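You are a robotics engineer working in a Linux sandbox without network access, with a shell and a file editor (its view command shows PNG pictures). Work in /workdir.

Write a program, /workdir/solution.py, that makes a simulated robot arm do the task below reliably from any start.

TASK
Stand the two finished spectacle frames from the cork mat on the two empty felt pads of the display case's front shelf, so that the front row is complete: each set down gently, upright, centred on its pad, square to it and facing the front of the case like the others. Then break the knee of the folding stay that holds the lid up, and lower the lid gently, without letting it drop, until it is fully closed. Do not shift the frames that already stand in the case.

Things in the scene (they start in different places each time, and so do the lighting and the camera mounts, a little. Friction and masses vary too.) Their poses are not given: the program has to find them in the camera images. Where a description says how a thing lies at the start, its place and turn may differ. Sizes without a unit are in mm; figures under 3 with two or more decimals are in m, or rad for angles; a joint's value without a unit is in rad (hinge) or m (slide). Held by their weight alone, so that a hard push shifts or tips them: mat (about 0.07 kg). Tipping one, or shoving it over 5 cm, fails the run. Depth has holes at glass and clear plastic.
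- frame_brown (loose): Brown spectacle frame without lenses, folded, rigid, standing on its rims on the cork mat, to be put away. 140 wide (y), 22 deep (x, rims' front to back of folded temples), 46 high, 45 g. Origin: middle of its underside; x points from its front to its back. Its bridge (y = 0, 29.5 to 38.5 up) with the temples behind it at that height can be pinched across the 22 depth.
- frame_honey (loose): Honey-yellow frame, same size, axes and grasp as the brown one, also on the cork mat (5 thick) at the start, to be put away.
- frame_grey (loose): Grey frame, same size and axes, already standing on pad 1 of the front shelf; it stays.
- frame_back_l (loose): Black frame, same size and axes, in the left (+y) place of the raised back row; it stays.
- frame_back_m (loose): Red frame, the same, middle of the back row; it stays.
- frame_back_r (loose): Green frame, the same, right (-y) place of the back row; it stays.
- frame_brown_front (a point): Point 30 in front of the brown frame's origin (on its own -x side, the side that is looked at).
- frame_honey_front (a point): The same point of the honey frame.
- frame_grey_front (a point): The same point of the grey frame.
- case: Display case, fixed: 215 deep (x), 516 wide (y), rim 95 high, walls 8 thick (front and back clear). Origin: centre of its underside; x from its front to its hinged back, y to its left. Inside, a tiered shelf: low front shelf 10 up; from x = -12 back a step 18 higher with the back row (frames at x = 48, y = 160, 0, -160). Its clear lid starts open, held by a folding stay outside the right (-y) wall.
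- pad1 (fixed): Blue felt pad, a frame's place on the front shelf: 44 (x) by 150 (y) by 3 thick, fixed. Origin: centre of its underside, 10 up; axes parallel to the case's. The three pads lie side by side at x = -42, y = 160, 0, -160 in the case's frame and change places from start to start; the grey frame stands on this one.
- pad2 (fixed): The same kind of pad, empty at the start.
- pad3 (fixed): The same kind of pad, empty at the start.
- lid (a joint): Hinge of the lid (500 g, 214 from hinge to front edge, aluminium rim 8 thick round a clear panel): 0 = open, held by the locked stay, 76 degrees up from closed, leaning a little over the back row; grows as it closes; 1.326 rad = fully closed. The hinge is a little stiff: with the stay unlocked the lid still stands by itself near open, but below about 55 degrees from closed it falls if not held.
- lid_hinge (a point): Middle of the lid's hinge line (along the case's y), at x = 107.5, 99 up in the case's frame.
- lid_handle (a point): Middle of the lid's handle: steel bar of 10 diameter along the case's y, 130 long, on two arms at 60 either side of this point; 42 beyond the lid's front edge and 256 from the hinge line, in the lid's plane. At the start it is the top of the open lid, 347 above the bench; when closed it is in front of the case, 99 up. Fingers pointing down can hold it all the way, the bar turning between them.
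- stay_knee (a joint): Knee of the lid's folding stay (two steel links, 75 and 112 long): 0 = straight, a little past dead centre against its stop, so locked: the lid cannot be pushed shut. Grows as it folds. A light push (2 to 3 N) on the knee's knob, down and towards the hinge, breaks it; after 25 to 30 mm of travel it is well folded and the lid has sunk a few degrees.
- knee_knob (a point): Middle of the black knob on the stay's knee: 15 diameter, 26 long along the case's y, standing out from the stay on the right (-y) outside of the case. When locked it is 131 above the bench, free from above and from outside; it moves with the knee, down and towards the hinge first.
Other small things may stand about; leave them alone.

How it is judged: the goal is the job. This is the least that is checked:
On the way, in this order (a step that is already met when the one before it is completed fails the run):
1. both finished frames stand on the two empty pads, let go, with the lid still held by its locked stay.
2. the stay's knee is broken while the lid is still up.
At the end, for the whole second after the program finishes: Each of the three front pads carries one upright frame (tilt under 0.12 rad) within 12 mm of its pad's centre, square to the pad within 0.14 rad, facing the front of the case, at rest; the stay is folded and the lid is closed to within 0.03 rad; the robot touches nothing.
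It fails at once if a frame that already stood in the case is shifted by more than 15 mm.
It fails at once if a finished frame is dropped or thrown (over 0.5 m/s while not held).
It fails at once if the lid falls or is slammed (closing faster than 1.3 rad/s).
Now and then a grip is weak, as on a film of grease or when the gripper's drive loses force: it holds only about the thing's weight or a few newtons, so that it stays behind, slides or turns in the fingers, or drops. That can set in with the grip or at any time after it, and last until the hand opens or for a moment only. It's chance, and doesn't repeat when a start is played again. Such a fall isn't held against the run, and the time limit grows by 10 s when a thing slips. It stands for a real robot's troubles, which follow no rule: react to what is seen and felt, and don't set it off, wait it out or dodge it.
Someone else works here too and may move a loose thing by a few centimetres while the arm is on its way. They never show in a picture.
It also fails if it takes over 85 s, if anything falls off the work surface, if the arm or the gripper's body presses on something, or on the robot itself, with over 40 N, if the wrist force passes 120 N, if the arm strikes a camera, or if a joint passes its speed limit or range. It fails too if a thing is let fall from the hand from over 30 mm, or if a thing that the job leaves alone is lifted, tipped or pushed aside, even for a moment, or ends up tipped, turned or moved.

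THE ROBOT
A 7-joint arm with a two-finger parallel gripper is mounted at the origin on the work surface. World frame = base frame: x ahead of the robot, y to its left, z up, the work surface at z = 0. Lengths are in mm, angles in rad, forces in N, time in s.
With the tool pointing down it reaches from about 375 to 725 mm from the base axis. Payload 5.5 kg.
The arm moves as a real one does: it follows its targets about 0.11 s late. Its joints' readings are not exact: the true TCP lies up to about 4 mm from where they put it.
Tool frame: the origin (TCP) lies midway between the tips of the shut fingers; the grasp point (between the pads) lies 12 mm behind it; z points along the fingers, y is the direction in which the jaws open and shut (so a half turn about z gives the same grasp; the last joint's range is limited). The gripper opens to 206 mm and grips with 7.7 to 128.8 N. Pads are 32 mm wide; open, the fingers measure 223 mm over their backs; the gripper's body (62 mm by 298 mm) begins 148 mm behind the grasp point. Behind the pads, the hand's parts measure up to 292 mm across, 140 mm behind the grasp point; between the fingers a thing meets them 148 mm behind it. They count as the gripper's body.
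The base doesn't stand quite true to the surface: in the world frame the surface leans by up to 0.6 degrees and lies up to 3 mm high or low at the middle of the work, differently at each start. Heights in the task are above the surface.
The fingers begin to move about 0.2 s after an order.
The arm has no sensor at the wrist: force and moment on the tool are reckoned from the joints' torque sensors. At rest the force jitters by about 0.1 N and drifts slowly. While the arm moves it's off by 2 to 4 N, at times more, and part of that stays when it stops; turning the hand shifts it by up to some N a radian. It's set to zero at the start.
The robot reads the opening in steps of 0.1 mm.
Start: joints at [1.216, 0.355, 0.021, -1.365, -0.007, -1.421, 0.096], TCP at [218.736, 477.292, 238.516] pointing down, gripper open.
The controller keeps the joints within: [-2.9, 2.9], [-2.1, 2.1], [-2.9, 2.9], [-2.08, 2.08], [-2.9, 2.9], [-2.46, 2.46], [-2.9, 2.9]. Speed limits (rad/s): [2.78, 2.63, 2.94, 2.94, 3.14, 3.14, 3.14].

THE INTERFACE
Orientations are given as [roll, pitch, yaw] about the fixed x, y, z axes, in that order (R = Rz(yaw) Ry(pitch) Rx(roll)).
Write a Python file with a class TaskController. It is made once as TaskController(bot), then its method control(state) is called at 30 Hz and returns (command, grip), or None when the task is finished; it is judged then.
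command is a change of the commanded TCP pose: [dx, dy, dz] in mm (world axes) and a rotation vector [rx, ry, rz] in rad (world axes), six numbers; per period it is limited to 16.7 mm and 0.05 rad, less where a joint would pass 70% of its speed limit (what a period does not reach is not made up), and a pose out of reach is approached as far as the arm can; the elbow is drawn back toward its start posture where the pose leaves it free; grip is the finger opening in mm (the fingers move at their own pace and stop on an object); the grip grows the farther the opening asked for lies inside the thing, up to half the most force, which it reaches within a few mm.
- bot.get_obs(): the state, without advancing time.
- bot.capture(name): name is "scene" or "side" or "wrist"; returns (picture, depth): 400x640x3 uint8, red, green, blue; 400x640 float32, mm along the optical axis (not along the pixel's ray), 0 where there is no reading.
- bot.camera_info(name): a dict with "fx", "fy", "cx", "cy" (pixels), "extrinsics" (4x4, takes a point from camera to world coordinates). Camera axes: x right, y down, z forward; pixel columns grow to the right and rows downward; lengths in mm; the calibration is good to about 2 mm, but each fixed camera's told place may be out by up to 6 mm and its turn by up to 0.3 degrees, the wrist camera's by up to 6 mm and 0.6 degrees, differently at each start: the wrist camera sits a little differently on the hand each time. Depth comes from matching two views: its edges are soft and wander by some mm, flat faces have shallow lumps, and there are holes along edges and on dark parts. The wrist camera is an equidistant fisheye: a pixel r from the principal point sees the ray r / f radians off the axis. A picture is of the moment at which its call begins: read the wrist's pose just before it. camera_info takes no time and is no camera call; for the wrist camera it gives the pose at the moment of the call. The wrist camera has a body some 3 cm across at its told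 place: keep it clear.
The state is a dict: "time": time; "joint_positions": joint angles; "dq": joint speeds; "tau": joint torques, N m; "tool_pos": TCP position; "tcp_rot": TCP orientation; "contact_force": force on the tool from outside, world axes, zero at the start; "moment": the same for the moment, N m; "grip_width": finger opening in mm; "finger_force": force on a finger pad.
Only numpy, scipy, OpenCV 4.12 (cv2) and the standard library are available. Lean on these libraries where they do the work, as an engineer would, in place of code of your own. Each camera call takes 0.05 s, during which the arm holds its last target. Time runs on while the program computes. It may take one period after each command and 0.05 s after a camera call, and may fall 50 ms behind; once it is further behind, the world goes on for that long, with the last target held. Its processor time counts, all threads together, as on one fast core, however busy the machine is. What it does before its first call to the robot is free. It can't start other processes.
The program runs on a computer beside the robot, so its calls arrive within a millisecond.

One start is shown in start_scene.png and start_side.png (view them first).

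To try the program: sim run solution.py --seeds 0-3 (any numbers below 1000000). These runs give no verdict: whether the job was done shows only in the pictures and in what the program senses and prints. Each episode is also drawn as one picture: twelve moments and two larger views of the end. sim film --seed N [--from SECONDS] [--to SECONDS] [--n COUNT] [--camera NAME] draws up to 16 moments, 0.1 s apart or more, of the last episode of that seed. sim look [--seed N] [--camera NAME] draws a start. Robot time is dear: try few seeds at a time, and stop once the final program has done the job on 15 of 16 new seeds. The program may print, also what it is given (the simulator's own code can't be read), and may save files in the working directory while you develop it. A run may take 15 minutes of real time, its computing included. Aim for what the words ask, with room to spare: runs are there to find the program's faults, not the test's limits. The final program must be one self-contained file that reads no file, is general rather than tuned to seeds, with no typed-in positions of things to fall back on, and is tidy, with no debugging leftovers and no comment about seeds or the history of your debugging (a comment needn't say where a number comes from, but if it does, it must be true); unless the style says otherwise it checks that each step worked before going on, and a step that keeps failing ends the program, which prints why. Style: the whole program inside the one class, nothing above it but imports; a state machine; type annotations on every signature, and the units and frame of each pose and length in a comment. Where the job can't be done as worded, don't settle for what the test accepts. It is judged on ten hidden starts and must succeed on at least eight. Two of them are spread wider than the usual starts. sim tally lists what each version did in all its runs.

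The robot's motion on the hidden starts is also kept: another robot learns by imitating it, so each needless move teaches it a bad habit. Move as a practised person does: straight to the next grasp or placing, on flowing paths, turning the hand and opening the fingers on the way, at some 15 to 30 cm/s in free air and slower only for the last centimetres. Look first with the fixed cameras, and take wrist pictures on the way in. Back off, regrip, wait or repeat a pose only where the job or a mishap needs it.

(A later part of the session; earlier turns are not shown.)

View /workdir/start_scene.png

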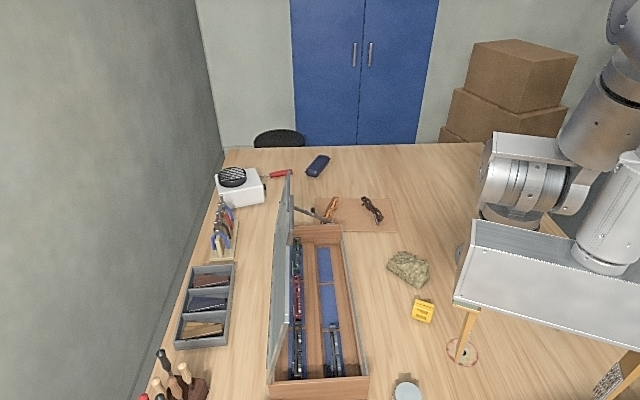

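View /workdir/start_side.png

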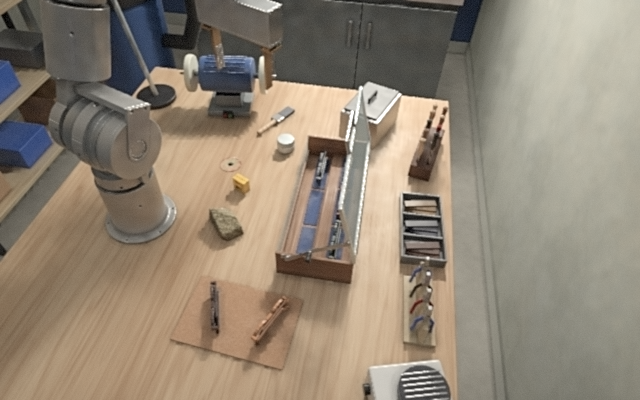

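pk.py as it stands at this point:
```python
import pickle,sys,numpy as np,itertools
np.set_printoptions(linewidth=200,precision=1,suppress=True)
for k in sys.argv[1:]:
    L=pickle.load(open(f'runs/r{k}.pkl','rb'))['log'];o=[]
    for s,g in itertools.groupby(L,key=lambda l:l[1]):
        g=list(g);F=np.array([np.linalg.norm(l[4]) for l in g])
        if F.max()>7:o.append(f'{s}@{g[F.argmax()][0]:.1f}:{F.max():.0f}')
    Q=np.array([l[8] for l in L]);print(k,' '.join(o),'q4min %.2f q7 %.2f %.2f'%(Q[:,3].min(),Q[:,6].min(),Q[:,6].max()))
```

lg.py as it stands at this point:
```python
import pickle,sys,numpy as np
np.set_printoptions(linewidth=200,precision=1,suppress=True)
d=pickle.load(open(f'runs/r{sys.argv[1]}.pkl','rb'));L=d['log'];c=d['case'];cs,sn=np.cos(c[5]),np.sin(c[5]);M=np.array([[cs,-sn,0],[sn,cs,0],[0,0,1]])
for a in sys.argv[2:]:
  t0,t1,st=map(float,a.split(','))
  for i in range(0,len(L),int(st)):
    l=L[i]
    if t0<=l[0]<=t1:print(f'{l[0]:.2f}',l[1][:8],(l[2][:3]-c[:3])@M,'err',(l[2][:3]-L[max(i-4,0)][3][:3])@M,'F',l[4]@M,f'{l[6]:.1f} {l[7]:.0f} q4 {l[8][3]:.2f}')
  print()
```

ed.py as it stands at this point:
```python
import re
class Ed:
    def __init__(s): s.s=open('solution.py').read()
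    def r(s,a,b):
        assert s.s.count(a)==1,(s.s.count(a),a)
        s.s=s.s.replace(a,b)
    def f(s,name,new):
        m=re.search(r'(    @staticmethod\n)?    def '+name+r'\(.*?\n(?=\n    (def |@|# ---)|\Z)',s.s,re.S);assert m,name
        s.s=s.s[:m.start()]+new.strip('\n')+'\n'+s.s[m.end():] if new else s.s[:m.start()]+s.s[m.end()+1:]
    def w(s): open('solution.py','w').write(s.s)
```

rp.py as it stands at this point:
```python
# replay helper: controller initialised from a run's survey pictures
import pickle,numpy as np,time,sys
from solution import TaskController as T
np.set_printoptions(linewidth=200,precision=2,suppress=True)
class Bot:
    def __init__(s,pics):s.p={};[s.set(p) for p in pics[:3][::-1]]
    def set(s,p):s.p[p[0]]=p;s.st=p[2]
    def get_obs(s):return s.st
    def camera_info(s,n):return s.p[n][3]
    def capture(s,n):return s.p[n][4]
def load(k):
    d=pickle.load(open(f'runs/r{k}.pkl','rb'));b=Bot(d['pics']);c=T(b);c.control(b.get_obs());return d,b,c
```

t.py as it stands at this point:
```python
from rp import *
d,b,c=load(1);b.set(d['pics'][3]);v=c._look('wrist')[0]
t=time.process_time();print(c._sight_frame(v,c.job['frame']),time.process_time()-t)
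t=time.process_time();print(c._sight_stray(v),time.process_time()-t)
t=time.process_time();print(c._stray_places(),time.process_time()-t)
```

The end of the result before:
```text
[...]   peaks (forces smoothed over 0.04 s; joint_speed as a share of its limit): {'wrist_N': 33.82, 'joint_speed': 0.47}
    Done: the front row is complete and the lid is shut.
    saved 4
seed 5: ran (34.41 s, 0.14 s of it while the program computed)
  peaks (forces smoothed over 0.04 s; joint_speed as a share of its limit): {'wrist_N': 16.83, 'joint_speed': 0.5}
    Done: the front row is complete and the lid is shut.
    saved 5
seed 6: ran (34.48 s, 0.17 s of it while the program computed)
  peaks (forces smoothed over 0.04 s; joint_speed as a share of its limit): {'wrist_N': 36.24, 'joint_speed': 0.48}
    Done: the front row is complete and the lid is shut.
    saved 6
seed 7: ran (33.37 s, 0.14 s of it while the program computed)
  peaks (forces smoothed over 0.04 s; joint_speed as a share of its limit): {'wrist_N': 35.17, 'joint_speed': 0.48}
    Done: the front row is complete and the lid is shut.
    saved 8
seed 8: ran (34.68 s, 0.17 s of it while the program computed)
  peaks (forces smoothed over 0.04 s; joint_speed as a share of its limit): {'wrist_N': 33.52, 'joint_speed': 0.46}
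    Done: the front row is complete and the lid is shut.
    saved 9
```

```bash
cd /workdir; python3 pk.py 4 5 6 7 8 9; sed -n '1,62p' out.txt | cut -c1-170; grep -E "_sight_held|_sight_handle" out.txt | cut -c1-100; ls pics | tail -8
```

```bash
cd /workdir; sim film --seed 0 --from 12 --to 26 --n 16 --camera side
```

```text
4 set_down@7.9:7 withdraw@9.9:15 reach@11.4:9 carry@15.1:16 withdraw@19.4:21 take_handle@25.7:8 lower_lid@26.8:39 leave@29.8:18 q4min -1.96 q7 -0.83 2.00
5 withdraw@10.8:14 grasp@16.5:10 carry@16.7:15 withdraw@20.8:19 lower_lid@30.2:18 leave@31.6:19 q4min -1.94 q7 -1.04 1.97
6 withdraw@10.8:15 grasp@16.9:9 carry@16.9:9 withdraw@21.2:16 break_knee@24.4:7 take_handle@27.4:8 lower_lid@28.7:45 leave@31.6:27 q4min -1.99 q7 -1.50 2.03
7 withdraw@10.4:12 reach@14.0:11 grasp@14.4:11 carry@16.4:11 set_down@17.5:12 withdraw@18.6:20 reach@20.4:10 carry@24.2:8 withdraw@28.7:14 break_knee@31.9:8 take_handle@33.9:11 lower_lid@35.9:37 leave@39.3:28 done@40.6:8 q4min -1.89 q7 -1.49 2.07
8 carry@16.4:12 withdraw@20.3:20 lower_lid@27.7:43 leave@30.5:25 q4min -1.98 q7 -0.63 2.06
9 reach@3.7:9 grasp@4.8:8 carry@6.3:9 set_down@8.9:9 withdraw@10.8:12 reach@12.4:9 grasp@16.5:8 carry@16.5:10 withdraw@21.0:11 break_knee@22.5:9 take_handle@27.5:9 lower_lid@29.0:40 leave@31.9:20 done@33.3:9 q4min -1.99 q7 -0.61 1.78
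seed 0: ran (41.97 s, 0.13 s of it while the program computed)
  peaks (forces smoothed over 0.04 s; joint_speed as a share of its limit): {'wrist_N': 31.91, 'joint_speed': 0.44}
  printed:
        0.10 _fit_case [586.07 173.76   0.38   0.     0.    -0.01]
        0.10 _fit_case [583.21 172.48  -0.74   0.     0.    -0.02]
        0.10 _route [array([-104., -407.,  120.])]
    0.00 reach w=205.5 ff=0.0
        3.25 _sight_frame (array([ 484.13, -216.96,   -0.41,    0.  ,    0.  ,    0.75]), array([ -95.49, -391.33,   -0.23]))
        3.73 _sight_frame (array([ 485.07, -217.06,    0.22,    0.  ,    0.  ,    0.75]), array([ -94.55, -391.43,    0.4 ]))
    3.73 grasp w=170.0 ff=0.0
    5.28 carry w=139.4 ff=31.8
        5.72 _route [array([-145., -314.,  143.]), array([-61., 159., 143.])]
        8.18 _sight_held (array([ -1.91,   0.  , -12.77,   0.  ,   0.15,   0.01]), array([ -2.46,   0.  , -15.04,   0.  ,   0.16,   0.  ]))
        8.18 _fit_case [585.66 171.62  -7.7    0.     0.    -0.02]
    8.18 set_down w=139.3 ff=32.9
    10.20 withdraw w=139.3 ff=32.8
        11.40 _sight_frame (array([546.14, 331.15,   6.41,   0.  ,   0.  ,  -0.03]), array([-42.32, 158.8 ,  14.11]))
        11.40 _route [array([ -97., -194.,  233.]), array([  51., -384.,  133.])]
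    11.40 reach w=148.5 ff=0.0
        13.92 _sight_frame (array([ 630.7 , -211.16,   -0.07,    0.  ,    0.  ,   -0.29]), array([  51.77, -381.93,    7.62]))
        14.40 _sight_frame (array([ 630.9 , -211.13,    0.25,    0.  ,    0.  ,   -0.3 ]), array([  51.98, -381.9 ,    7.95]))
    14.40 grasp w=52.0 ff=0.0
    15.92 carry w=21.0 ff=11.1
        16.35 _route [array([  -9., -415.,   60.])]
        16.92 _sight_held (array([  0.48,   0.03, -17.04,   0.  ,  -0.01,   1.57]), array([ -0.  ,   0.  , -20.  ,   0.  ,   0.  ,   1.57]))
    16.92 set_down w=20.9 ff=13.7
    18.40 withdraw w=21.0 ff=14.0
        19.53 _sight_frame (array([ 570.57, -241.73,    0.5 ,    0.  ,    0.  ,   -0.  ]), array([  -7.8 , -413.56,    8.19]))
        19.53 _route [array([ -14., -414.,  123.]), array([ -24., -414.,  123.])]
    19.53 reach w=46.0 ff=0.0
        21.48 _sight_frame (array([ 571.31, -241.06,    0.18,    0.  ,    0.  ,   -0.02]), array([  -7.08, -412.88,    7.88]))
        21.93 _sight_frame (array([ 571.02, -241.04,    0.24,    0.  ,    0.  ,   -0.01]), array([  -7.36, -412.86,    7.94]))
    21.93 grasp w=170.0 ff=0.0
    23.45 carry w=139.5 ff=34.0
        23.88 _route [array([-133., -375.,  188.]), array([ -61., -159.,  143.])]
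        25.62 _sight_held (array([ -1.72,   0.12, -14.69,   0.01,   0.16,  -0.01]), array([ -2.46,   0.  , -15.04,   0.  ,   0.16,   0.  ]))
        25.62 _fit_case [585.97 174.79  -6.61   0.     0.    -0.02]
    25.62 set_down w=140.0 ff=5.1
    28.50 withdraw w=139.6 ff=5.1
        29.73 _sight_frame (array([541.05,  18.14,   7.47,   0.  ,   0.  ,  -0.  ]), array([ -42.11, -157.43,   14.08]))
        29.73 _route [array([ -37., -241.,  183.]), array([ -25., -285.,  183.])]
    29.73 break_knee w=148.5 ff=0.0
        30.45 _fit_case [585.98 175.84  -5.66   0.     0.    -0.02]
        32.37 _route [array([ -48., -100.,  387.]), array([ 12.,  -0., 387.])]
    32.37 take_handle w=0.4 ff=0.0
        34.37 _sight_handle (array([ 26.04,   0.  , 340.11]), 1.245)
    35.18 lower_lid w=50.0 ff=0.0
    39.08 leave w=9.7 ff=12.3
        40.62 _sight_handle (array([-147.8 ,    0.  ,   97.81]), -0.005)
    Done: the front row is complete and the lid is shut.
    40.62 done w=36.0 ff=0.0
    saved 7
seed 4: ran (32.67 s, 0.17 s of it while the program computed)
  peaks (forces smoothed over 0.04 s; joint_speed as a share of its limit): {'wrist_N': 33.82, 'joint_speed': 0.47}
  printed:
        0.10 _fit_case [530.9  127.64  -0.14   0.     0.     0.02]
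        0.10 _fit_case [533.4  128.37   0.13   0.     0.     0.01]
        0.10 _route [array([-213., -146.,  232.]), array([-160., -414.,  120.])]
    0.00 reach w=205.5 ff=0.0
        3.42 _sight_frame (array([ 387.54, -288.36,    0.24,    0.  ,    0.  ,   -0.45]), array([-149.5 , -414.64,    0.25]))
        3.90 _sight_frame (array([ 386.98, -288.35,    0.83,    0.  ,    0.  ,   -0.46]), array([-150.05, -414.63,    0.84]))
    3.90 grasp w=170.0 ff=0.0
        8.18 _sight_held (array([ -1.91,   0.  , -12.77,   0.  ,   0.15,   0.01]), array([ -2.46,   
        16.92 _sight_held (array([  0.48,   0.03, -17.04,   0.  ,  -0.01,   1.57]), array([ -0.  ,  
        25.62 _sight_held (array([ -1.72,   0.12, -14.69,   0.01,   0.16,  -0.01]), array([ -2.46,  
        34.37 _sight_handle (array([ 26.04,   0.  , 340.11]), 1.245)
        40.62 _sight_handle (array([-147.8 ,    0.  ,   97.81]), -0.005)
        7.78 _sight_held (array([  0.56,   0.28, -13.26,   0.01,   0.11,   0.01]), array([ -1.09,   
        17.32 _sight_held (array([ -0.71,   0.37, -13.51,   0.01,   0.13,   0.01]), array([ -1.09,  
        25.13 _sight_handle (array([ 26.09,   0.  , 340.5 ]), 1.246)
        31.32 _sight_handle (array([-149.03,    0.  ,   98.37]), -0.002)
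        8.69 _sight_held (array([ -1.68,   0.08, -13.34,   0.  ,   0.16,  -0.01]), array([ -2.46,   
        18.76 _sight_held (array([ -2.79,   0.26, -13.65,   0.  ,   0.17,  -0.01]), array([ -2.46,  
        26.64 _sight_handle (array([ 20.83,   0.  , 339.44]), 1.225)
        33.06 _sight_handle (array([-152.32,   -0.  ,   98.85]), -0.001)
        8.79 _sight_held (array([ -2.81,   0.43, -13.36,   0.01,   0.17,  -0.  ]), array([ -2.46,   
        19.23 _sight_held (array([ -0.34,   0.47, -13.02,   0.01,   0.13,  -0.  ]), array([ -1.09,  
        27.01 _sight_handle (array([ 30.87,   0.  , 341.39]), 1.265)
        33.12 _sight_handle (array([-148.14,    0.  ,   99.29]), 0.001)
        8.62 _sight_held (array([  3.62,   0.26, -13.56,   0.  ,   0.03,   0.01]), array([  2.32,   
        18.29 _sight_held (array([  0.3 ,   0.2 , -13.81,   0.  ,   0.13,   0.  ]), array([ -1.09,  
        26.11 _sight_handle (array([ 29.12,   0.  , 341.92]), 1.259)
        32.02 _sight_handle (array([-147.99,    0.  ,   99.42]), 0.002)
        8.82 _sight_held (array([ -1.77,   0.26, -13.5 ,   0.  ,   0.17,  -0.01]), array([ -2.46,   
        18.99 _sight_held (array([ -2.52,   0.2 , -13.  ,   0.  ,   0.17,  -0.02]), array([ -2.46,  
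        27.38 _sight_handle (array([ 26.21,   0.  , 341.72]), 1.248)
        33.33 _sight_handle (array([-150.82,    0.  ,   99.83]), 0.003)
film_13_2.png
film_19_0.png
film_19_4.png
film_19_5.png
film_19_6.png
film_19_7.png
film_19_8.png
film_9_0.png
```

```text
picture: /workdir/pics/part_0_0.png
```

View /workdir/pics/part_0_0.png

```bash
cd /workdir; python3 lg.py 7 23.3,28.8,3 | cut -c1-110; python3 lg.py 6 27.8,29.2,2;  python3 lg.py 5 15.8,17,2 20.4,21.1,1; grep -c . all.txt; grep -E "set_down w|withdraw w|carry w" out.txt | awk '{printf "%s %s %s; ", $2,$3,$4}'
```

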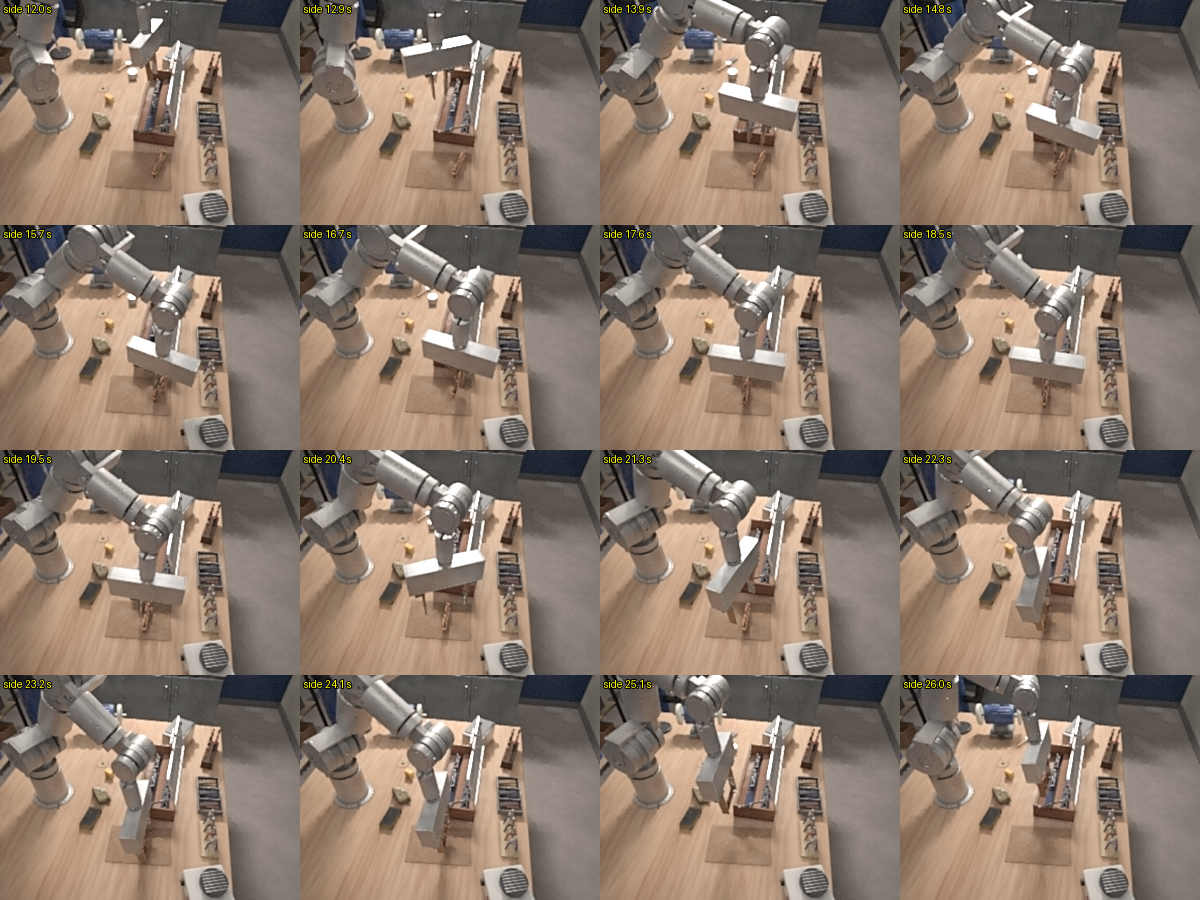

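```text
23.38 grasp [  -8.9 -416.2   21.1] err [-1.2  0.8 -0. ] F [ 3.4 -3.9  0.9] 140.6 0 q4 -1.65
23.48 carry [  -7.6 -416.7   21.6] err [0.1 0.4 0.4] F [ 3.3 -3.3  0.6] 139.5 37 q4 -1.65
23.58 carry [  -6.9 -416.9   21.7] err [0.8 0.2 0.6] F [ 3.2 -3.7  0.1] 139.5 38 q4 -1.65
23.68 carry [  -6.6 -417.    22.4] err [ 1.4  0.  -0.3] F [ 3.5 -4.1  0.6] 140.0 6 q4 -1.64
23.78 carry [ -10.  -415.9   24.7] err [-1.1  1.1 -3.6] F [ 4.1 -4.  -2.4] 140.0 5 q4 -1.64
23.88 carry [ -12.4 -415.7   34.6] err [-1.9  1.4 -3.9] F [ 3.6 -3.6 -2.9] 140.0 5 q4 -1.63
23.98 carry [ -12.9 -416.5   50.1] err [-0.3  0.6 -1. ] F [ 3.8 -3.2 -2. ] 140.0 5 q4 -1.62
24.08 carry [ -14.3 -416.9   65.9] err [ 1.3 -0.2  1.8] F [ 5.5 -4.5 -2.3] 140.0 5 q4 -1.62
24.18 carry [ -19.7 -415.6   81.4] err [ 3.4 -0.8  3. ] F [ 6.  -4.4 -0.8] 140.0 5 q4 -1.62
24.28 carry [ -31.1 -412.1   98.3] err [ 5.5 -1.6  3.8] F [ 6.8 -4.7 -0.7] 140.0 5 q4 -1.63
24.38 carry [ -50.3 -406.   115.6] err [ 4.5 -1.4  3.4] F [ 4.6 -4.3  0.2] 140.0 5 q4 -1.66
24.48 carry [ -71.  -399.3  133.5] err [ 2.9 -0.9  3.3] F [ 2.8 -3.2 -0.9] 140.0 5 q4 -1.69
24.58 carry [ -90.3 -393.   151.9] err [ 2.7 -0.9  3.6] F [ 4.3 -2.8  0.3] 140.0 5 q4 -1.71
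24.68 carry [-107.3 -386.1  169.3] err [ 3.5 -1.4  4. ] F [ 1.7 -3.8  1.1] 140.0 5 q4 -1.73
24.78 carry [-117.6 -374.9  181.8] err [ 4.3 -2.6  5.3] F [ 0.7 -5.1  1.6] 140.0 5 q4 -1.75
24.88 carry [-119.5 -355.   185.5] err [ 3.4 -2.   6.1] F [ 1.9 -5.2  1.7] 140.0 5 q4 -1.77
24.98 carry [-117.4 -331.6  181.4] err [-1.  -2.9  5.6] F [ 2.7 -6.2  0.8] 140.0 5 q4 -1.79
25.08 carry [-108.7 -305.2  176.4] err [-0.7 -1.5  5.9] F [ 3.1 -3.5 -1.1] 140.0 5 q4 -1.81
25.18 carry [ -99.5 -279.1  172.2] err [ 0.  -0.5  6.9] F [ 2.8 -4.2 -1. ] 140.0 5 q4 -1.82
25.28 carry [ -90.8 -254.   167.3] err [ 0.3 -0.6  7.3] F [ 3.  -5.   0.8] 140.0 5 q4 -1.82
25.38 carry [ -82.4 -229.1  162. ] err [ 0.3 -0.8  7.2] F [ 4.7 -4.7  1.1] 140.0 5 q4 -1.82
25.48 carry [ -75.9 -204.4  155.5] err [-1.6 -1.   6. ] F [ 3.6 -4.2  1.3] 140.0 5 q4 -1.82
25.58 carry [ -71.  -182.4  149.4] err [-4.  -0.7  4.3] F [ 4.3 -3.3 -0.5] 140.0 5 q4 -1.82
25.73 set_down [ -64.2 -164.6  145.6] err [-1.6  3.7  3.3] F [ 3.2 -2.7  1.6] 140.0 5 q4 -1.81
25.83 set_down [ -61.4 -162.1  144.2] err [-0.5  1.2  3.2] F [ 2.6 -4.5  2. ] 140.0 5 q4 -1.81
25.93 set_down [ -57.8 -160.   142.1] err [2.9 1.8 3.7] F [ 2.7 -3.8  2.7] 140.0 5 q4 -1.81
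26.03 set_down [ -54.8 -159.4  135.8] err [5.  0.9 4.3] F [ 4.1 -3.2  4.6] 140.0 5 q4 -1.82
26.13 set_down [ -55.7 -158.8  122.7] err [2.5 0.4 2.3] F [ 4.  -3.9  1.8] 140.0 5 q4 -1.83
26.23 set_down [ -56.4 -158.4  107.9] err [-0.3  0.8  0.2] F [ 2.6 -3.6  0.1] 140.0 5 q4 -1.85
26.33 set_down [ -54.4 -158.6   94.6] err [-0.4  0.7 -0.2] F [ 2.7 -3.8  0.3] 140.0 5 q4 -1.86
26.43 set_down [ -52.  -159.1   82.3] err [-0.   0.3  0. ] F [ 2.6 -4.7  1.1] 140.0 5 q4 -1.87
26.53 set_down [ -50.3 -159.7   71.1] err [-0.2 -0.2 -0.2] F [ 2.9 -3.5  0.7] 140.0 5 q4 -1.88
26.63 set_down [ -48.8 -160.3   62.3] err [-0.1 -0.7 -0.2] F [ 2.6 -4.1 -0.2] 140.0 5 q4 -1.88
26.73 set_down [ -46.9 -160.7   55.5] err [ 0.5 -1.   0.2] F [ 3.  -4.6  0.4] 140.0 5 q4 -1.88
26.83 set_down [ -45.3 -160.1   49.2] err [ 1.  -0.3  0.8] F [ 3.4 -4.7  1.1] 140.0 5 q4 -1.89
26.93 set_down [ -44.4 -159.8   42.4] err [0.8 0.  0.8] F [ 3.3 -3.8  0.6] 140.0 5 q4 -1.89
27.03 set_down [ -44.1 -159.8   36.2] err [0.1 0.1 0.3] F [ 3.8 -3.4  0.5] 140.0 5 q4 -1.89
27.13 set_down [ -44.  -159.8   32.1] err [-0.3  0.1 -0.1] F [ 4.  -3.7 -0.1] 140.0 5 q4 -1.89
27.23 set_down [ -44.  -159.8   30.2] err [-0.6  0.1 -0.2] F [ 4.2 -3.   0.3] 140.0 5 q4 -1.89
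27.33 set_down [ -44.3 -159.9   29.5] err [-1.   0.1 -0.1] F [ 4.5 -3.1  0.2] 140.0 5 q4 -1.89
27.43 set_down [ -44.8 -159.9   28.8] err [-1.5  0.1 -0.1] F [ 4.8 -3.1  0.9] 140.0 5 q4 -1.89
27.53 set_down [ -45.3 -160.    28. ] err [-2.1 -0.  -0.4] F [ 4.4 -3.1  1.4] 140.0 5 q4 -1.89
27.63 set_down [ -44.8 -159.9   27.4] err [-1.6  0.  -0.3] F [ 3.8 -3.   1.1] 140.0 5 q4 -1.89
27.73 set_down [ -43.7 -159.7   27.2] err [-0.6  0.2  0.1] F [ 3.5 -3.3  1. ] 140.0 5 q4 -1.89
27.83 set_down [ -43.2 -159.6   26.8] err [-0.1  0.3  0.3] F [ 3.1 -3.   1. ] 140.0 5 q4 -1.89
27.93 set_down [ -43.1 -159.6   26.2] err [0.  0.4 0.3] F [ 2.9 -3.   1.3] 139.8 5 q4 -1.89
28.03 set_down [ -43.1 -159.6   25.6] err [-0.   0.4  0.3] F [ 2.9 -3.1  1.5] 139.8 5 q4 -1.88
28.13 set_down [ -43.  -159.6   25.1] err [0.1 0.3 0.3] F [ 2.9 -3.1  1.6] 139.8 5 q4 -1.88
28.23 set_down [ -42.8 -159.6   24.5] err [0.1 0.3 0.4] F [ 2.9 -3.3  1.3] 139.8 5 q4 -1.88
28.33 set_down [ -42.8 -159.6   23.9] err [0.2 0.3 0.4] F [ 3.2 -3.4  1.6] 139.7 5 q4 -1.88
28.43 set_down [ -42.8 -159.6   23.3] err [0.2 0.3 0.4] F [ 3.3 -3.3  1.6] 139.7 5 q4 -1.88
28.53 withdraw [ -42.7 -159.6   22.7] err [0.1 0.4 0.4] F [ 3.5 -3.5  1.6] 139.5 5 q4 -1.88
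28.63 withdraw [ -42.4 -159.5   22.3] err [0.5 0.4 0.6] F [ 1.9 -2.6 11.8] 139.1 20 q4 -1.88
28.73 withdraw [ -42.1 -159.6   22.1] err [0.7 0.4 0.9] F [ 3.3 -2.7  0.9] 142.0 0 q4 -1.88

27.82 lower_li [ 30.8  -0.4 341.9] err [ 0.1 -0.4 -0.4] F [-3.2 -5.5  1.1] 50.0 0 q4 -1.32
27.89 lower_li [ 32.5  -0.1 338.4] err [ 0.8 -0.1  0.5] F [-2.9 -5.9  1.5] 50.0 0 q4 -1.33
27.96 lower_li [ 33.8  -0.2 334.4] err [ 0.9 -0.2  1. ] F [-2.4 -5.8  1.1] 50.0 0 q4 -1.34
28.02 lower_li [ 34.6  -0.5 330.2] err [ 0.7 -0.5  0.9] F [-1.6 -5.7  1. ] 50.0 0 q4 -1.35
28.09 lower_li [ 35.   -0.9 326.7] err [ 0.3 -0.9  0.5] F [-2.1 -6.2  1. ] 41.3 0 q4 -1.36
28.16 lower_li [ 35.2  -1.1 324.3] err [ 0.  -1.1  0.1] F [-1.8 -6.5  1.2] 26.3 0 q4 -1.36
28.23 lower_li [ 35.4  -0.6 323.3] err [ 0.  -0.6  0.1] F [-1.6 -6.2  1.1] 13.8 0 q4 -1.36
28.29 lower_li [ 35.6  -0.3 323.2] err [ 0.1 -0.3  0.2] F [-4.7 -7.4  2. ] 10.3 1 q4 -1.36
28.36 lower_li [ 35.6  -0.3 323.2] err [ 0.1 -0.3  0.2] F [-4.  -7.2  2.8] 9.7 19 q4 -1.36
28.43 lower_li [ 35.5  -0.3 323.1] err [ 0.  -0.3  0.2] F [-2.8 -7.4  2. ] 9.6 21 q4 -1.36
28.49 lower_li [ 35.4  -0.3 323.1] err [-0.  -0.3  0.2] F [-2.  -8.   1.3] 9.6 21 q4 -1.36
28.56 lower_li [ 35.3  -0.3 323.1] err [ 0.2 -0.3  0.3] F [-1.1 -9.7  2.2] 9.6 21 q4 -1.36
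28.62 lower_li [ 34.7  -0.3 322.7] err [ 1.5 -0.3  0.4] F [-12.2  -9.5  40.2] 9.6 21 q4 -1.36
28.69 lower_li [ 32.7  -0.3 322.1] err [ 2.9 -0.3  1. ] F [ -8.9 -10.6  31.4] 9.7 19 q4 -1.37
28.76 lower_li [ 28.2  -0.3 320.4] err [ 3.5 -0.3  0.7] F [ -6.6 -12.1  25.2] 9.7 18 q4 -1.38
28.82 lower_li [ 21.4  -0.3 317.8] err [ 3.3 -0.3  0. ] F [ -5.8 -11.9  21.5] 9.7 17 q4 -1.39
28.89 lower_li [ 12.6  -0.4 314.2] err [ 2.5 -0.4 -0.7] F [ -2.3 -11.2   8.6] 9.7 15 q4 -1.41
28.96 lower_li [  2.7  -0.4 309.6] err [ 2.  -0.4 -1.5] F [ -0.5 -10.    2.4] 9.7 14 q4 -1.43
29.02 lower_li [ -7.4  -0.4 304.4] err [ 1.5 -0.4 -2. ] F [  0.2 -10.2   2.1] 9.7 13 q4 -1.45
29.09 lower_li [-17.3  -0.4 299. ] err [ 1.  -0.4 -2.2] F [ -0.  -10.3   0.9] 9.7 12 q4 -1.48
29.16 lower_li [-26.7  -0.4 293.4] err [ 0.8 -0.4 -2.2] F [ -0.9 -10.8   0.6] 9.7 12 q4 -1.50

15.86 grasp [  -7.1 -447.2   34.2] err [0.6 0.5 0.5] F [1.2 0.1 1.3] 170.0 0 q4 -1.43
15.93 grasp [  -6.8 -446.9   29.5] err [0.2 0.5 0.3] F [ 0.6 -0.5  1.3] 170.0 0 q4 -1.43
15.99 grasp [  -6.6 -446.6   25.5] err [-0.1  0.7 -0. ] F [ 1.  -0.8  1. ] 170.0 0 q4 -1.44
16.06 grasp [  -6.4 -446.3   22.6] err [-0.3  0.8 -0.3] F [ 0.9 -1.   0.7] 170.0 0 q4 -1.44
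16.12 grasp [  -6.2 -446.2   21. ] err [-0.3  0.8 -0.3] F [ 0.9 -0.8  0.8] 170.0 0 q4 -1.44
16.19 grasp [  -6.  -446.3   20.5] err [-0.2  0.7 -0.1] F [ 1.1 -1.2  1.2] 170.0 0 q4 -1.44
16.26 grasp [  -5.8 -446.5   20.4] err [-0.   0.5 -0.2] F [ 1.  -1.1  0.9] 170.0 0 q4 -1.44
16.32 grasp [  -5.8 -446.5   20.2] err [-0.   0.4 -0.4] F [ 1.2 -1.2  0.8] 161.4 0 q4 -1.44
16.39 grasp [  -5.9 -446.5   19.9] err [-0.1  0.4 -0.6] F [ 1.2 -1.1  0.9] 146.8 0 q4 -1.44
16.46 grasp [  -6.1 -446.4   19.6] err [-0.3  0.6 -1. ] F [ 1.6 -1.2  1. ] 140.6 0 q4 -1.44
16.52 grasp [  -6.1 -446.4   19.4] err [-0.3  0.6 -1.2] F [ 2.  -0.5  9.4] 139.4 28 q4 -1.44
16.59 carry [  -5.9 -446.3   19.3] err [-0.1  0.7 -1.3] F [ 1.4  0.4 13. ] 139.3 31 q4 -1.44
16.66 carry [  -5.8 -446.3   19.2] err [ 0.   0.7 -1.3] F [ 0.3  1.5 14.8] 139.3 31 q4 -1.44
16.73 carry [  -5.8 -446.3   19.4] err [ 0.   0.7 -1.4] F [0.4 0.2 5.7] 139.3 32 q4 -1.44
16.79 carry [  -5.8 -446.7   20.1] err [ 0.2  0.3 -2. ] F [ 1.1 -1.1 -0.5] 139.3 32 q4 -1.44
16.86 carry [  -6.  -447.2   22.7] err [ 0.5 -0.  -2.6] F [ 1.9 -1.7 -0.9] 139.3 32 q4 -1.44
16.93 carry [  -8.9 -446.1   27.3] err [-1.6  1.4 -3.4] F [ 1.8 -1.1 -1.6] 139.3 32 q4 -1.44
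16.99 carry [ -11.7 -445.5   34.5] err [-3.3  2.5 -3.4] F [ 1.3 -0.4 -2.3] 139.3 32 q4 -1.44

20.41 set_down [ -43.3 -159.5   29.9] err [-0.2  0.3  0.1] F [ 1.5 -1.2  0.7] 139.3 32 q4 -1.94
20.44 set_down [ -43.3 -159.5   29.7] err [-0.2  0.3  0.2] F [ 1.6 -1.3  0.9] 139.3 32 q4 -1.94
20.48 set_down [ -43.2 -159.5   29.6] err [-0.2  0.3  0.3] F [ 1.6 -1.2  1. ] 139.3 32 q4 -1.94
20.51 set_down [ -43.2 -159.5   29.5] err [-0.2  0.3  0.4] F [ 1.7 -1.2  1. ] 139.3 32 q4 -1.94
20.54 set_down [ -43.2 -159.5   29.4] err [-0.2  0.3  0.5] F [ 1.9 -1.4  1.1] 139.3 32 q4 -1.94
20.57 set_down [ -43.3 -159.5   29.2] err [-0.3  0.3  0.5] F [ 2.  -1.2  1.2] 139.3 32 q4 -1.94
20.61 set_down [ -43.4 -159.5   29. ] err [-0.4  0.4  0.5] F [ 2.  -1.3  1.2] 139.3 32 q4 -1.94
20.64 set_down [ -43.4 -159.5   28.7] err [-0.5  0.4  0.4] F [ 1.9 -1.6  1.1] 139.3 32 q4 -1.94
20.68 set_down [ -43.6 -159.5   28.4] err [-0.6  0.4  0.4] F [ 1.9 -1.5  1. ] 139.3 32 q4 -1.94
20.71 set_down [ -43.7 -159.5   28.1] err [-0.7  0.4  0.3] F [ 1.9 -1.8  1.2] 139.3 32 q4 -1.94
20.74 set_down [ -43.8 -159.5   27.8] err [-0.9  0.4  0.1] F [ 2.1 -1.8  1.4] 139.3 32 q4 -1.94
20.77 withdraw [ -43.8 -159.5   27.5] err [-0.9  0.4  0.1] F [ 3.  -1.4  9.6] 139.3 32 q4 -1.94
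20.81 withdraw [ -43.6 -159.5   27.4] err [-0.7  0.3  0.1] F [ 2.6 -0.7 15. ] 139.3 31 q4 -1.94
20.84 withdraw [ -43.5 -159.5   27.3] err [-0.6  0.3  0.2] F [ 2.9 -0.2 18.3] 139.3 31 q4 -1.94
20.88 withdraw [ -43.4 -159.5   27.3] err [-0.6  0.3  0.4] F [ 2.1 -0.6 15. ] 139.3 31 q4 -1.94
20.91 withdraw [ -43.4 -159.5   27.4] err [-0.5  0.3 -0.2] F [ 1.4 -1.  10.8] 139.3 32 q4 -1.94
20.94 withdraw [ -43.4 -159.5   27.5] err [-0.5  0.3 -0.1] F [ 1.2 -1.1  8.6] 139.3 32 q4 -1.94
20.98 withdraw [ -43.5 -159.5   27.5] err [-0.6  0.3 -0. ] F [ 1.1 -1.   7.6] 139.3 32 q4 -1.94
21.01 withdraw [ -43.6 -159.5   27.5] err [-0.7  0.3 -0.1] F [ 1.2 -1.8  1.6] 142.2 0 q4 -1.94
21.04 withdraw [ -43.7 -159.6   27.4] err [-0.9  0.3 -0.2] F [ 1.8 -1.8  1.9] 145.4 0 q4 -1.94
21.07 withdraw [ -43.8 -159.6   27.3] err [-0.9  0.3 -0.3] F [ 2.2 -1.9  1.7] 147.0 0 q4 -1.94

264
carry w=139.4 ff=31.8; set_down w=139.3 ff=32.9; withdraw w=139.3 ff=32.8; carry w=21.0 ff=11.1; set_down w=20.9 ff=13.7; withdraw w=21.0 ff=14.0; carry w=139.5 ff=34.0; set_down w=140.0 ff=5.1; withdraw w=139.6 ff=5.1; carry w=139.5 ff=30.6; set_down w=139.4 ff=34.6; withdraw w=139.4 ff=34.5; carry w=139.5 ff=30.6; set_down w=139.4 ff=34.8; withdraw w=139.4 ff=34.6; carry w=139.3 ff=29.6; set_down w=139.3 ff=30.8; withdraw w=139.3 ff=30.6; carry w=139.3 ff=30.4; set_down w=139.3 ff=31.9; withdraw w=139.3 ff=31.7; carry w=139.5 ff=32.3; set_down w=139.4 ff=36.0; withdraw w=139.4 ff=35.9; carry w=139.5 ff=31.2; set_down w=139.4 ff=35.2; withdraw w=139.4 ff=35.1; carry w=139.5 ff=33.3; set_down w=139.7 ff=16.7; withdraw w=139.7 ff=16.7; carry w=139.5 ff=33.7; set_down w=139.5 ff=37.8; withdraw w=139.5 ff=37.8; carry w=139.5 ff=32.3; set_down w=139.4 ff=36.3; withdraw w=139.4 ff=36.2; carry w=139.5 ff=30.3; set_down w=139.4 ff=34.9; withdraw w=139.4 ff=34.8;
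```

```bash
cd /workdir; python3 - <<'E'
from ed import Ed
e=Ed()
e.f('_grasp','''
    def _grasp(self) -> Steps:
        """Comes down the last centimetres and closes the fingers with a moderate force."""
        job, pick = self.job, self._pick_pose()
        if self._upright(job["frame"]):
            bumped = yield from self._glide(pick, self.SLOW, self._force_guard(15.0))
            yield from self._wait(self.RAMP - 0.1)
        else:                                        # the tips go down almost to the bench
            bumped = yield from self._glide(self._above(pick, 6.0), self.SLOW, self._force_guard(15.0))
            yield from self._wait(self.RAMP)
            if not bumped and (yield from self._glide(pick, self.CREEP, self._touch_guard(2.0))):
                self._stroke(self._above(self.goal, 1.0), self.SLOW)
        if not bumped:
            self.grip = job["width"] - 1.4
            yield from self._await_fingers()
            if not self._lost():
                return "carry"
        self.missing = job["frame"]
        return self._retry("the fingers did not close on the frame", "search")
''')
e.f('_carry','''
    def _carry(self) -> Steps:
        """Lifts the frame and takes it to above its place, minding that it stays in the hand."""
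        job, pick = self.job, self.goal.copy()
        rise = 115.0 if job["pad"] is not None else 55.0
        if (yield from self._glide(self._above(pick, 55.0), self.NEAR, self._weak)):
            if self._lost():
                return self._dropped()
            job.update(place=job["frame"], pad=None)
            return self._retry("the grip is too weak to carry the frame", "set_down")
        over = self._above(self._place_pose(), rise)
        if (yield from self._travel(over, self._obstacles(self.loose), self.FAST, self._mind_grip, True)):
            return self._dropped()
        yield from self._wait(0.25)
        view = self._look("wrist")
        held = self._sight_held(view[0])
        if held is None:
            return self._dropped()
        job["held"] = held
        if job["pad"] is None:
            job["place"][2] += self._floor_height(view[0], job["place"]) - self._underside(job["place"])
        else:
            case = self._fit_case(view, self.case)
            if case is None:
                return self._fail("the pads are not seen from above the case")
            self.case = case
            job["place"] = self._pad_pose(job["pad"])
        return self._settle_over_place(rise)
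''')
e.f('_set_down','''
    def _settle_over_place(self, rise: float) -> str:
        """Lines the hand up over the place, or over the bench if the frame has turned too far in it."""
        job = self.job
        lid = self._obstacles([])
        if job["pad"] is not None and self._room(self._place_pose(), self.LENGTH, lid[lid[:, 2] > 110.0]) < 3.0:
            job.update(place=job["frame"].copy(), pad=None)
            return self._retry("the frame has turned in the fingers", "return")
        self._stroke(self._above(self._place_pose(), rise), self.NEAR)
        return "set_down"

    def _set_down(self) -> Steps:
        """Lowers the frame until it is felt to stand."""
        place = self._place_pose()
        for height, speed in ((40.0, self.NEAR), (6.0, self.SLOW), (3.5, 20.0)):
            if self.goal[2] > place[2] + height and \\
                    (yield from self._glide(self._above(place, height), speed, self._mind_grip)):
                return self._dropped()
        felt = self._touch_guard(2.0)
        if not (yield from self._glide(place - [0, 0, 1, 0, 0, 0], self.CREEP, felt)) and not self._weak():
            yield from self._glide(place - [0, 0, 7, 0, 0, 0], self.CREEP, felt)
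        return "withdraw"
''')
e.f('_withdraw','''
    def _withdraw(self) -> Steps:
        """Lets go, rises, and checks on the way up how the frame stands on its pad."""
        job = self.job
        self.grip = min(self._opening(job["place"], job["width"])[0], job["width"] + 24.0)
        yield from self._await_fingers()
        start = self.goal.copy()
        yield from self._glide(self._above(start, 25.0), self.SLOW)
        yield from self._glide(self._above(start, 105.0 if self._in_case(start) else 75.0), 180.0)
        if job["pad"] is None:
            self.loose.append(job["place"])
            return "choose"
        frame = self._sight_frame(self._look("wrist")[0], job["place"])
        if frame is None:
            self.missing = job["place"]
            return self._retry("the frame is not where it was put", "search")
        if not self._stands_on_pad(frame, job["pad"]):
            self.loose.append(frame)
            return self._retry("the frame does not stand true on its pad", "choose")
        self.empty.remove(job["pad"])
        return "choose"
''')
e.r("(width + 9.0, self.ROOM - 1.0)","(width + 8.5, self.ROOM - 1.0)")
e.r("""    def _lost(self)""",'''    def _weak(self) -> bool:
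        """Whether the fingers press far less than they were told to."""
        return bool(self.obs["finger_force"] < (9.0 if self.job["width"] > 100.0 else 3.0))

    def _mind_grip(self) -> bool:
        """Tightens a grip that has gone weak. Returns True if the frame is gone."""
        if self._weak():
            self.grip = self.job["width"] - 3.0
        return self._lost()

    def _lost(self)''')
e.r("""        return bool(spare > 6.0 or (spare < 0.3 and self.obs["finger_force"] < 0.3))""",
"""        return bool(spare > 8.0 or (spare < 0.3 and self.obs["finger_force"] < 0.3))""")
e.r("""            if abs(self.obs["grip_width"] - width) < 0.25:
                return
""","""            if abs(self.obs["grip_width"] - width) < 0.25:
                break
        if not self.strokes and np.linalg.norm((self._hand() - self.sent)[:3]) > 7.0:
            self.sent = self._hand()                 # the arm fell short of an earlier target
            self.goal = self.sent.copy()
""")
e.r("""        self.grip = max(self.obs["grip_width"], self.job.get("width", self.LENGTH) + 8.5)
        yield from self._wait(0.4)
""","""        self.grip = max(self.obs["grip_width"], self.job.get("width", self.LENGTH) + 8.5)
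        yield from self._await_fingers()
""")
e.r("""            frame = self._sight_frame(self._look("wrist")[0], job["frame"])
""","""            points = self._look("wrist")[0]
            frame = self._sight_frame(points, job["frame"])
""")
e.r("""            turned = self._turn_between(frame, job["frame"])
""","""            if look == 0 and self.loose:
                other = self._sight_frame(points, self.loose[0])
                if other is not None and np.hypot(*(other - frame)[:2]) > 20.0:
                    self.loose[0] = other
            turned = self._turn_between(frame, job["frame"])
""")
e.r("(shift > 12.0 and not self._still_fits())","(look == 0 or shift > 6.0) and not self._still_fits()")
e.r("allowance) > self.ROOM - 3.0","allowance) > self.ROOM / 2")
e.r("""        lean = axis[:2] / max(axis[2], 4.0 * float(np.hypot(*axis[:2])))
""","""        slope = np.clip(np.hypot(*axis[:2]), 0.16, 0.25)
        lean = axis[:2] * slope / max(np.hypot(*axis[:2]), 0.02)
""")
e.r("""            for lean in (0.16, 0.2, 0.12, 0.25, 0.08, 0.3, 0.05, 0.36, 0.02):""","""            for lean in (0.16, 0.2, 0.12, 0.25, 0.08, 0.05, 0.3, 0.02, 0.36):""")
e.r("""                best = max(best, (min(margin, 25.0), held), key=lambda entry: entry[0])
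                if margin >= 25.0:
                    break
            if best[0] > need:
""","""                if margin > max(need, best[0] + 3.0):
                    best = (margin, held)
                if best[0] >= 22.0:
                    break
            if best[1] is not None:
""")
e.f('_plan_to_bench','''
    def _plan_to_bench(self, frame: np.ndarray, others: list[np.ndarray]) -> Optional[dict[str, Any]]:
        """A job that stands a frame on a clear, flat spot from which it can go to a pad."""
        obstacles = self._obstacles(others)
        if self._upright(frame):
            grips = [self._held(self.BRIDGE, heading, lean, 14.0)
                     for lean in (0.0, 0.25, -0.25) for heading in (-np.pi / 2, np.pi / 2)]
            jobs = self._open_jobs(frame, grips, self.DEPTH, obstacles)
        else:
            jobs = self._open_jobs(frame, self._lying_grips(frame, self.RIGHTING), self.LENGTH, obstacles)
        for place in self._flat_spots(frame, obstacles) if jobs else []:
            job = next((job for job in jobs if self._can_put(place, job, obstacles)), None)
            if job and self._plan_to_pad(place, others, self.ROOM + 8.0):
                return {**job, "place": place}
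        return None

    def _plan_to_lay(self, frame: np.ndarray, others: list[np.ndarray]) -> Optional[dict[str, Any]]:
        """A job that moves a toppled frame to where the hand can lean enough to stand it up."""
        obstacles = self._obstacles(others)
        jobs = self._open_jobs(frame, self._lying_grips(frame, (0.0, 0.15, -0.15, 0.3, -0.3, 0.5, -0.5)),
                               self.LENGTH, obstacles)
        pitch = 1.56 if self._matrix(frame)[2, 0] < 0.0 else -1.56       # on its back or on its face
        for spot in self._flat_spots(frame, obstacles) if jobs and not self._upright(frame) else []:
            if abs(np.sin(spot[5] - np.arctan2(spot[1], spot[0]))) < 0.93:   # lengthwise to the robot
                continue
            place = self._pose(self._matrix(spot + [0, 0, self.DEPTH / 2, 0, pitch, 0])
                               @ self._matrix([*-self.MIDDLE, 0, 0, 0]))
            job = next((job for job in jobs if self._can_put(place, job, obstacles)), None)
            if job and self._open_jobs(place, self._lying_grips(place, self.RIGHTING), self.LENGTH, obstacles):
                return {**job, "place": place}
        return None

    def _open_jobs(self, frame: np.ndarray, grips: list[np.ndarray], width: float,
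                   obstacles: np.ndarray) -> list[dict[str, Any]]:
        """Jobs, as yet without a place, for those grips (poses in the hand) that have room."""
        opening, allowance = self._opening(frame, width)
        return [{"frame": frame, "held": held, "width": width, "opening": opening, "pad": None}
                for held in grips
                if self._room(self._hand_for(frame, held), opening, obstacles, allowance) > self.ROOM]

    def _can_put(self, place: np.ndarray, job: dict[str, Any], obstacles: np.ndarray) -> bool:
        return self._room(self._hand_for(place, job["held"]), job["width"] + 24.0, obstacles) > self.ROOM + 8.0

    def _lying_grips(self, frame: np.ndarray, leans: tuple[float, ...]) -> list[np.ndarray]:
        """End grips (poses in the hand) of a toppled frame, the hand leaning towards the frame's top."""
        matrix = self._matrix(frame)
        ends = self._apply(matrix, self.ENDS)
        lowest = max(ends[2] - 11.0, self._underside(frame) + 3.0)       # of the finger tips
        grips = []
        for lean, side in itertools.product(leans, (1.0, -1.0)):
            jaws = side * matrix[:3, 1]
            pose = np.r_[ends, 0.0, 0.0, np.arctan2(-jaws[0], jaws[1])]
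            pose[4] = lean * np.sign(self._matrix(pose)[:3, 0] @ matrix[:3, 2])
            pose[3] = np.arcsin(jaws[2])
            across = self._matrix(pose)[:3, 0]
            pose[:2] += 17.0 * np.clip(across[2], -0.7, 0.7) * across[:2]
            pose[2] = lowest + 16.0 * abs(across[2])
            grips.append(self._pose(np.linalg.inv(self._matrix(pose)) @ matrix))
        return grips

    def _underside(self, frame: np.ndarray) -> float:
        """Height of a frame's lowest point, mm."""
        return float(self._apply(self._matrix(frame), self.outline)[:, 2].min() - 0.5)
''')
e.r("""        yaws = self.case[5] + np.array([0.0, 0.7, -0.7, 1.4, -1.4])
""","""        yaws = self.case[5] + np.arange(-5, 7) * np.pi / 6
""")
e.r("""        effort = np.hypot(*(spots[:, :2] - frame[:2]).T) + 40.0 * np.abs(self._wrap(spots[:, 2] - frame[5]))
""","""        effort = np.hypot(*(spots[:, :2] - frame[:2]).T) + 70.0 * np.abs(spots[:, 2] - self.case[5])
""")
e.r("""            spot = np.array([x, y, 0.0, 0.0, 0.0, yaw])
            if not 420.0 < np.hypot(x, y) < 700.0 or self._in_case(spot, 40.0) or \\
                    np.any(np.all(np.abs(self._into(spot, obstacles)) < [45, 110, 100], axis=1)):
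                continue
""","""            spot = np.array([x, y, 0.0, 0.0, 0.0, yaw])
            if np.any(np.all(np.abs(self._into(spot, obstacles)) < [45, 110, 100], axis=1)):
                continue
""")
e.r("""        effort = np.hypot""","""        x, y, _ = self._into(self.case, spots).T
        spots = spots[(np.abs(np.hypot(*spots[:, :2].T) - 550.0) < 130.0) & ((x < -150.0) | (np.abs(y) > 300.0))]
        effort = np.hypot""")
e.r("""    def _in_case(self, pose: np.ndarray, margin: float = 0.0) -> bool:
        return bool(np.all(np.abs(self._into(self.case, pose[:3])[:2]) < np.add([107.5, 258.0], margin)))""","""    def _in_case(self, pose: np.ndarray) -> bool:
        return bool(np.all(np.abs(self._into(self.case, pose[:3])[:2]) < [107.5, 258.0]))""")
e.r("""            if self._in_case(over, 40.0):
                over[:3] = self._apply(self._matrix(self.case), self._into(self.case, over[:3]) * [0, 1, 1] - [70, 0, 0])
""","""            local = self._into(self.case, over[:3])
            if abs(local[1]) < 430.0:                # keep in front of the lid
                over[:3] = self._apply(self._matrix(self.case), np.minimum(local, [-70.0, np.inf, np.inf]))
""")
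e.r("""        obstacles = self._obstacles(others)
        lid = obstacles""","""        if not self._upright(frame):
            return None
        obstacles = self._obstacles(others)
        lid = obstacles""")
e.r("(self._plan_to_pad, self._plan_to_bench)","(self._plan_to_pad, self._plan_to_bench, self._plan_to_lay)")
e.r("""    TWIST = 2.5 ""","""    RIGHTING = (0.75, 0.62, 0.88, 0.5)               # rad, leans at which a toppled frame is gripped
    TWIST = 2.5 """)
e.r("""        self.case_points =""","""        self.outline = np.argwhere(self.shape < 0)[::7] - [30.0, 90.0, 20.0]   # frame's own axes
        self.case_points =""")
e.r("""            boxes.append(([0, 0, 8], [18, max(opening / 2, 16), 26]))""","""            boxes.append(([0, 0, 8], [18, 70, 26] if opening > 100.0 else [70, 16, 26]))""")
e.r("""            local = self._into(pose, obstacles)
""","""            up = self._matrix(pose)[2, :3]
            least = min(least, pose[2] + float(np.min(centres[1:6] @ up - halves[1:6] @ np.abs(up))) - 20.0)
            local = self._into(pose, obstacles)
""")
e.r('''"""Least distance, mm and at most 40, from the hand at these poses to obstacle points."""''','''"""Least gap, mm and at most 40, from the hand at these poses to obstacle points or the bench."""''')
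# lid
e.r("self._knee_pose(lean, 29.0)","self._knee_pose(lean, 31.0)");e.r("(0.0, 10.0, 20.0, 29.0)","(0.0, 10.0, 20.0, 31.0)")
e.r("((0.0, 0.0), (self.LID_OPEN, 0.26))","((0.0, 0.2), (self.LID_OPEN, 0.26))")
e.f('_lower_lid','''
    def _grip_handle(self) -> Steps:
        """Closes the fingers lightly, so that the bar can turn between them."""
        self.grip = 9.45
        yield from self._wait(0.3)
        self.unloaded = self._force()
        yield from self._await_fingers()
        while self.obs["finger_force"] < 3.0 and self.grip > 8.5:
            self.grip -= 0.04
            yield
        if self.obs["finger_force"] >= 1.0:
            return "lower_lid"
        yield from self._release_handle()
        return self._retry("the fingers did not close on the handle", "take_handle")

    def _lower_lid(self) -> Steps:
        """Leads the handle round the hinge, yielding along the lid, until the lid is felt to rest."""
        hinge = self._apply(self._matrix(self.case), self.HINGE)
        angle, radius = self._lid_angle(self.handle), float(np.linalg.norm(self.handle - hinge))
        offset = self.goal - self._handle_pose(self._handle_at(angle, radius))
        rate, touched = 0.0, None                                        # rad/s
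        while angle > -0.08:
            rate = min(0.62, 0.05 + 2.6 * max(angle - 0.02, 0.0), rate + 1.2 * self.PERIOD)
            angle -= rate * self.PERIOD
            force = self._force() - self.unloaded
            pull = float(force @ (self._handle_at(angle, 1.0) - hinge))
            give = 0.006 + 0.016 * np.cos(angle) ** 2                    # mm/N; the arm is stiffest in z
            radius += give * (pull - np.clip(pull, -2.5, 2.5))
            self.goal = self._handle_pose(self._handle_at(angle, radius)) + offset
            squeeze = np.interp(angle, (0.3, 0.8), (18.0, 9.0))          # N; friction bears the low lid
            self.grip = float(np.clip(self.grip + 0.002 * (self.obs["finger_force"] - squeeze), 7.5, 9.6))
            yield
            if angle > 1.0 and force @ (self._handle_at(angle + np.pi / 2, 1.0) - hinge) > 35.0:
                self._halt()
                yield from self._release_handle()
                return self._retry("the stay is still locked", "break_knee")
            if angle < 0.04:
                touched = touched or self._touch_guard(3.0)
                if touched():
                    self._halt()
                    break
        return "leave"

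    def _release_handle(self) -> Steps:
        self.grip = 36.0
        yield from self._await_fingers()
        yield from self._glide(self._above(self.goal, 70.0), self.NEAR)
''')
e.r("""        self.grip = 36.0
        yield from self._await_fingers()
        yield from self._glide(self._above(self.goal, 70.0), self.NEAR)
        yield from self._wait(self.RAMP + 0.1)""","""        yield from self._release_handle()
        yield from self._wait(self.RAMP + 0.1)""")
e.r("""bumped into the lid", "take_handle")
        return "lower_lid\"""","""bumped into the lid", "take_handle")
        return "grip_handle\"""")
e.r(""""take_handle": self._take_handle, "lower_lid\"""",""""take_handle": self._take_handle, "grip_handle": self._grip_handle,
            "lower_lid\"""")
e.r("""        self.setbacks: dict""","""        self.unloaded = np.zeros(3)                  # force read just before gripping the handle, N
        self.setbacks: dict""")
e.w()
E
python3 lg.py 8 5,11,4 | awk '{print $1,$2,$(NF-3),$(NF-2)}' | tr '\n' ';'
cat > t.py <<'E'
from rp import *
for k in (0,3,6,8,9):
    d,b,c=load(k);L=d['log'];D=np.array([c._reach_margin(l[2])+440 for l in L]);q=np.array([l[8][3] for l in L]);m=q<-1.85
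    true=np.sqrt(343557+334926*np.cos(q[m]));print(k,np.percentile(D[m]-true,[0,50,100]),q.min())
E
python3 t.py
```

```text
5.06 grasp 170.0 0;5.19 grasp 170.0 0;5.33 grasp 161.4 0;5.46 grasp 140.6 0;5.59 carry 139.4 37;5.72 carry 139.7 19;5.86 carry 139.7 17;5.99 carry 139.7 17;6.12 carry 139.7 17;6.26 carry 139.7 17;6.39 carry 139.7 17;6.53 carry 139.7 17;6.66 carry 139.7 17;6.79 carry 139.7 17;6.92 carry 139.7 17;7.06 carry 139.7 17;7.19 carry 139.7 17;7.33 carry 139.7 17;7.46 carry 139.7 17;7.59 carry 139.7 17;7.72 carry 139.7 17;7.86 carry 139.7 17;7.99 carry 139.7 17;8.12 carry 139.7 17;8.26 carry 139.7 17;8.39 carry 139.7 17;8.53 carry 139.7 17;8.71 set_down 139.7 17;8.84 set_down 139.7 17;8.97 set_down 139.7 17;9.11 set_down 139.7 17;9.24 set_down 139.7 17;9.38 set_down 139.7 17;9.51 set_down 139.7 17;9.64 set_down 139.7 17;9.78 set_down 139.7 17;9.91 set_down 139.7 17;10.04 set_down 139.7 17;10.18 set_down 139.7 17;10.31 set_down 139.7 17;10.44 set_down 139.7 17;10.57 set_down 139.7 17;10.71 withdraw 139.7 17;10.84 withdraw 139.7 17;10.97 withdraw 145.6 0;0 [-51.9   -0.91  12.71] -2.016577223740936
3 [-39.11  -1.84  26.47] -2.0298432546546037
6 [-54.56 -10.59   4.67] -1.9902398686410023
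8 [-47.99  -6.98   1.39] -1.976373777583166
9 [-37.49  -6.21   7.41] -1.9896857020722791
awk: cmd. line:1: (FILENAME=- FNR=46) fatal: attempt to access field -3
```

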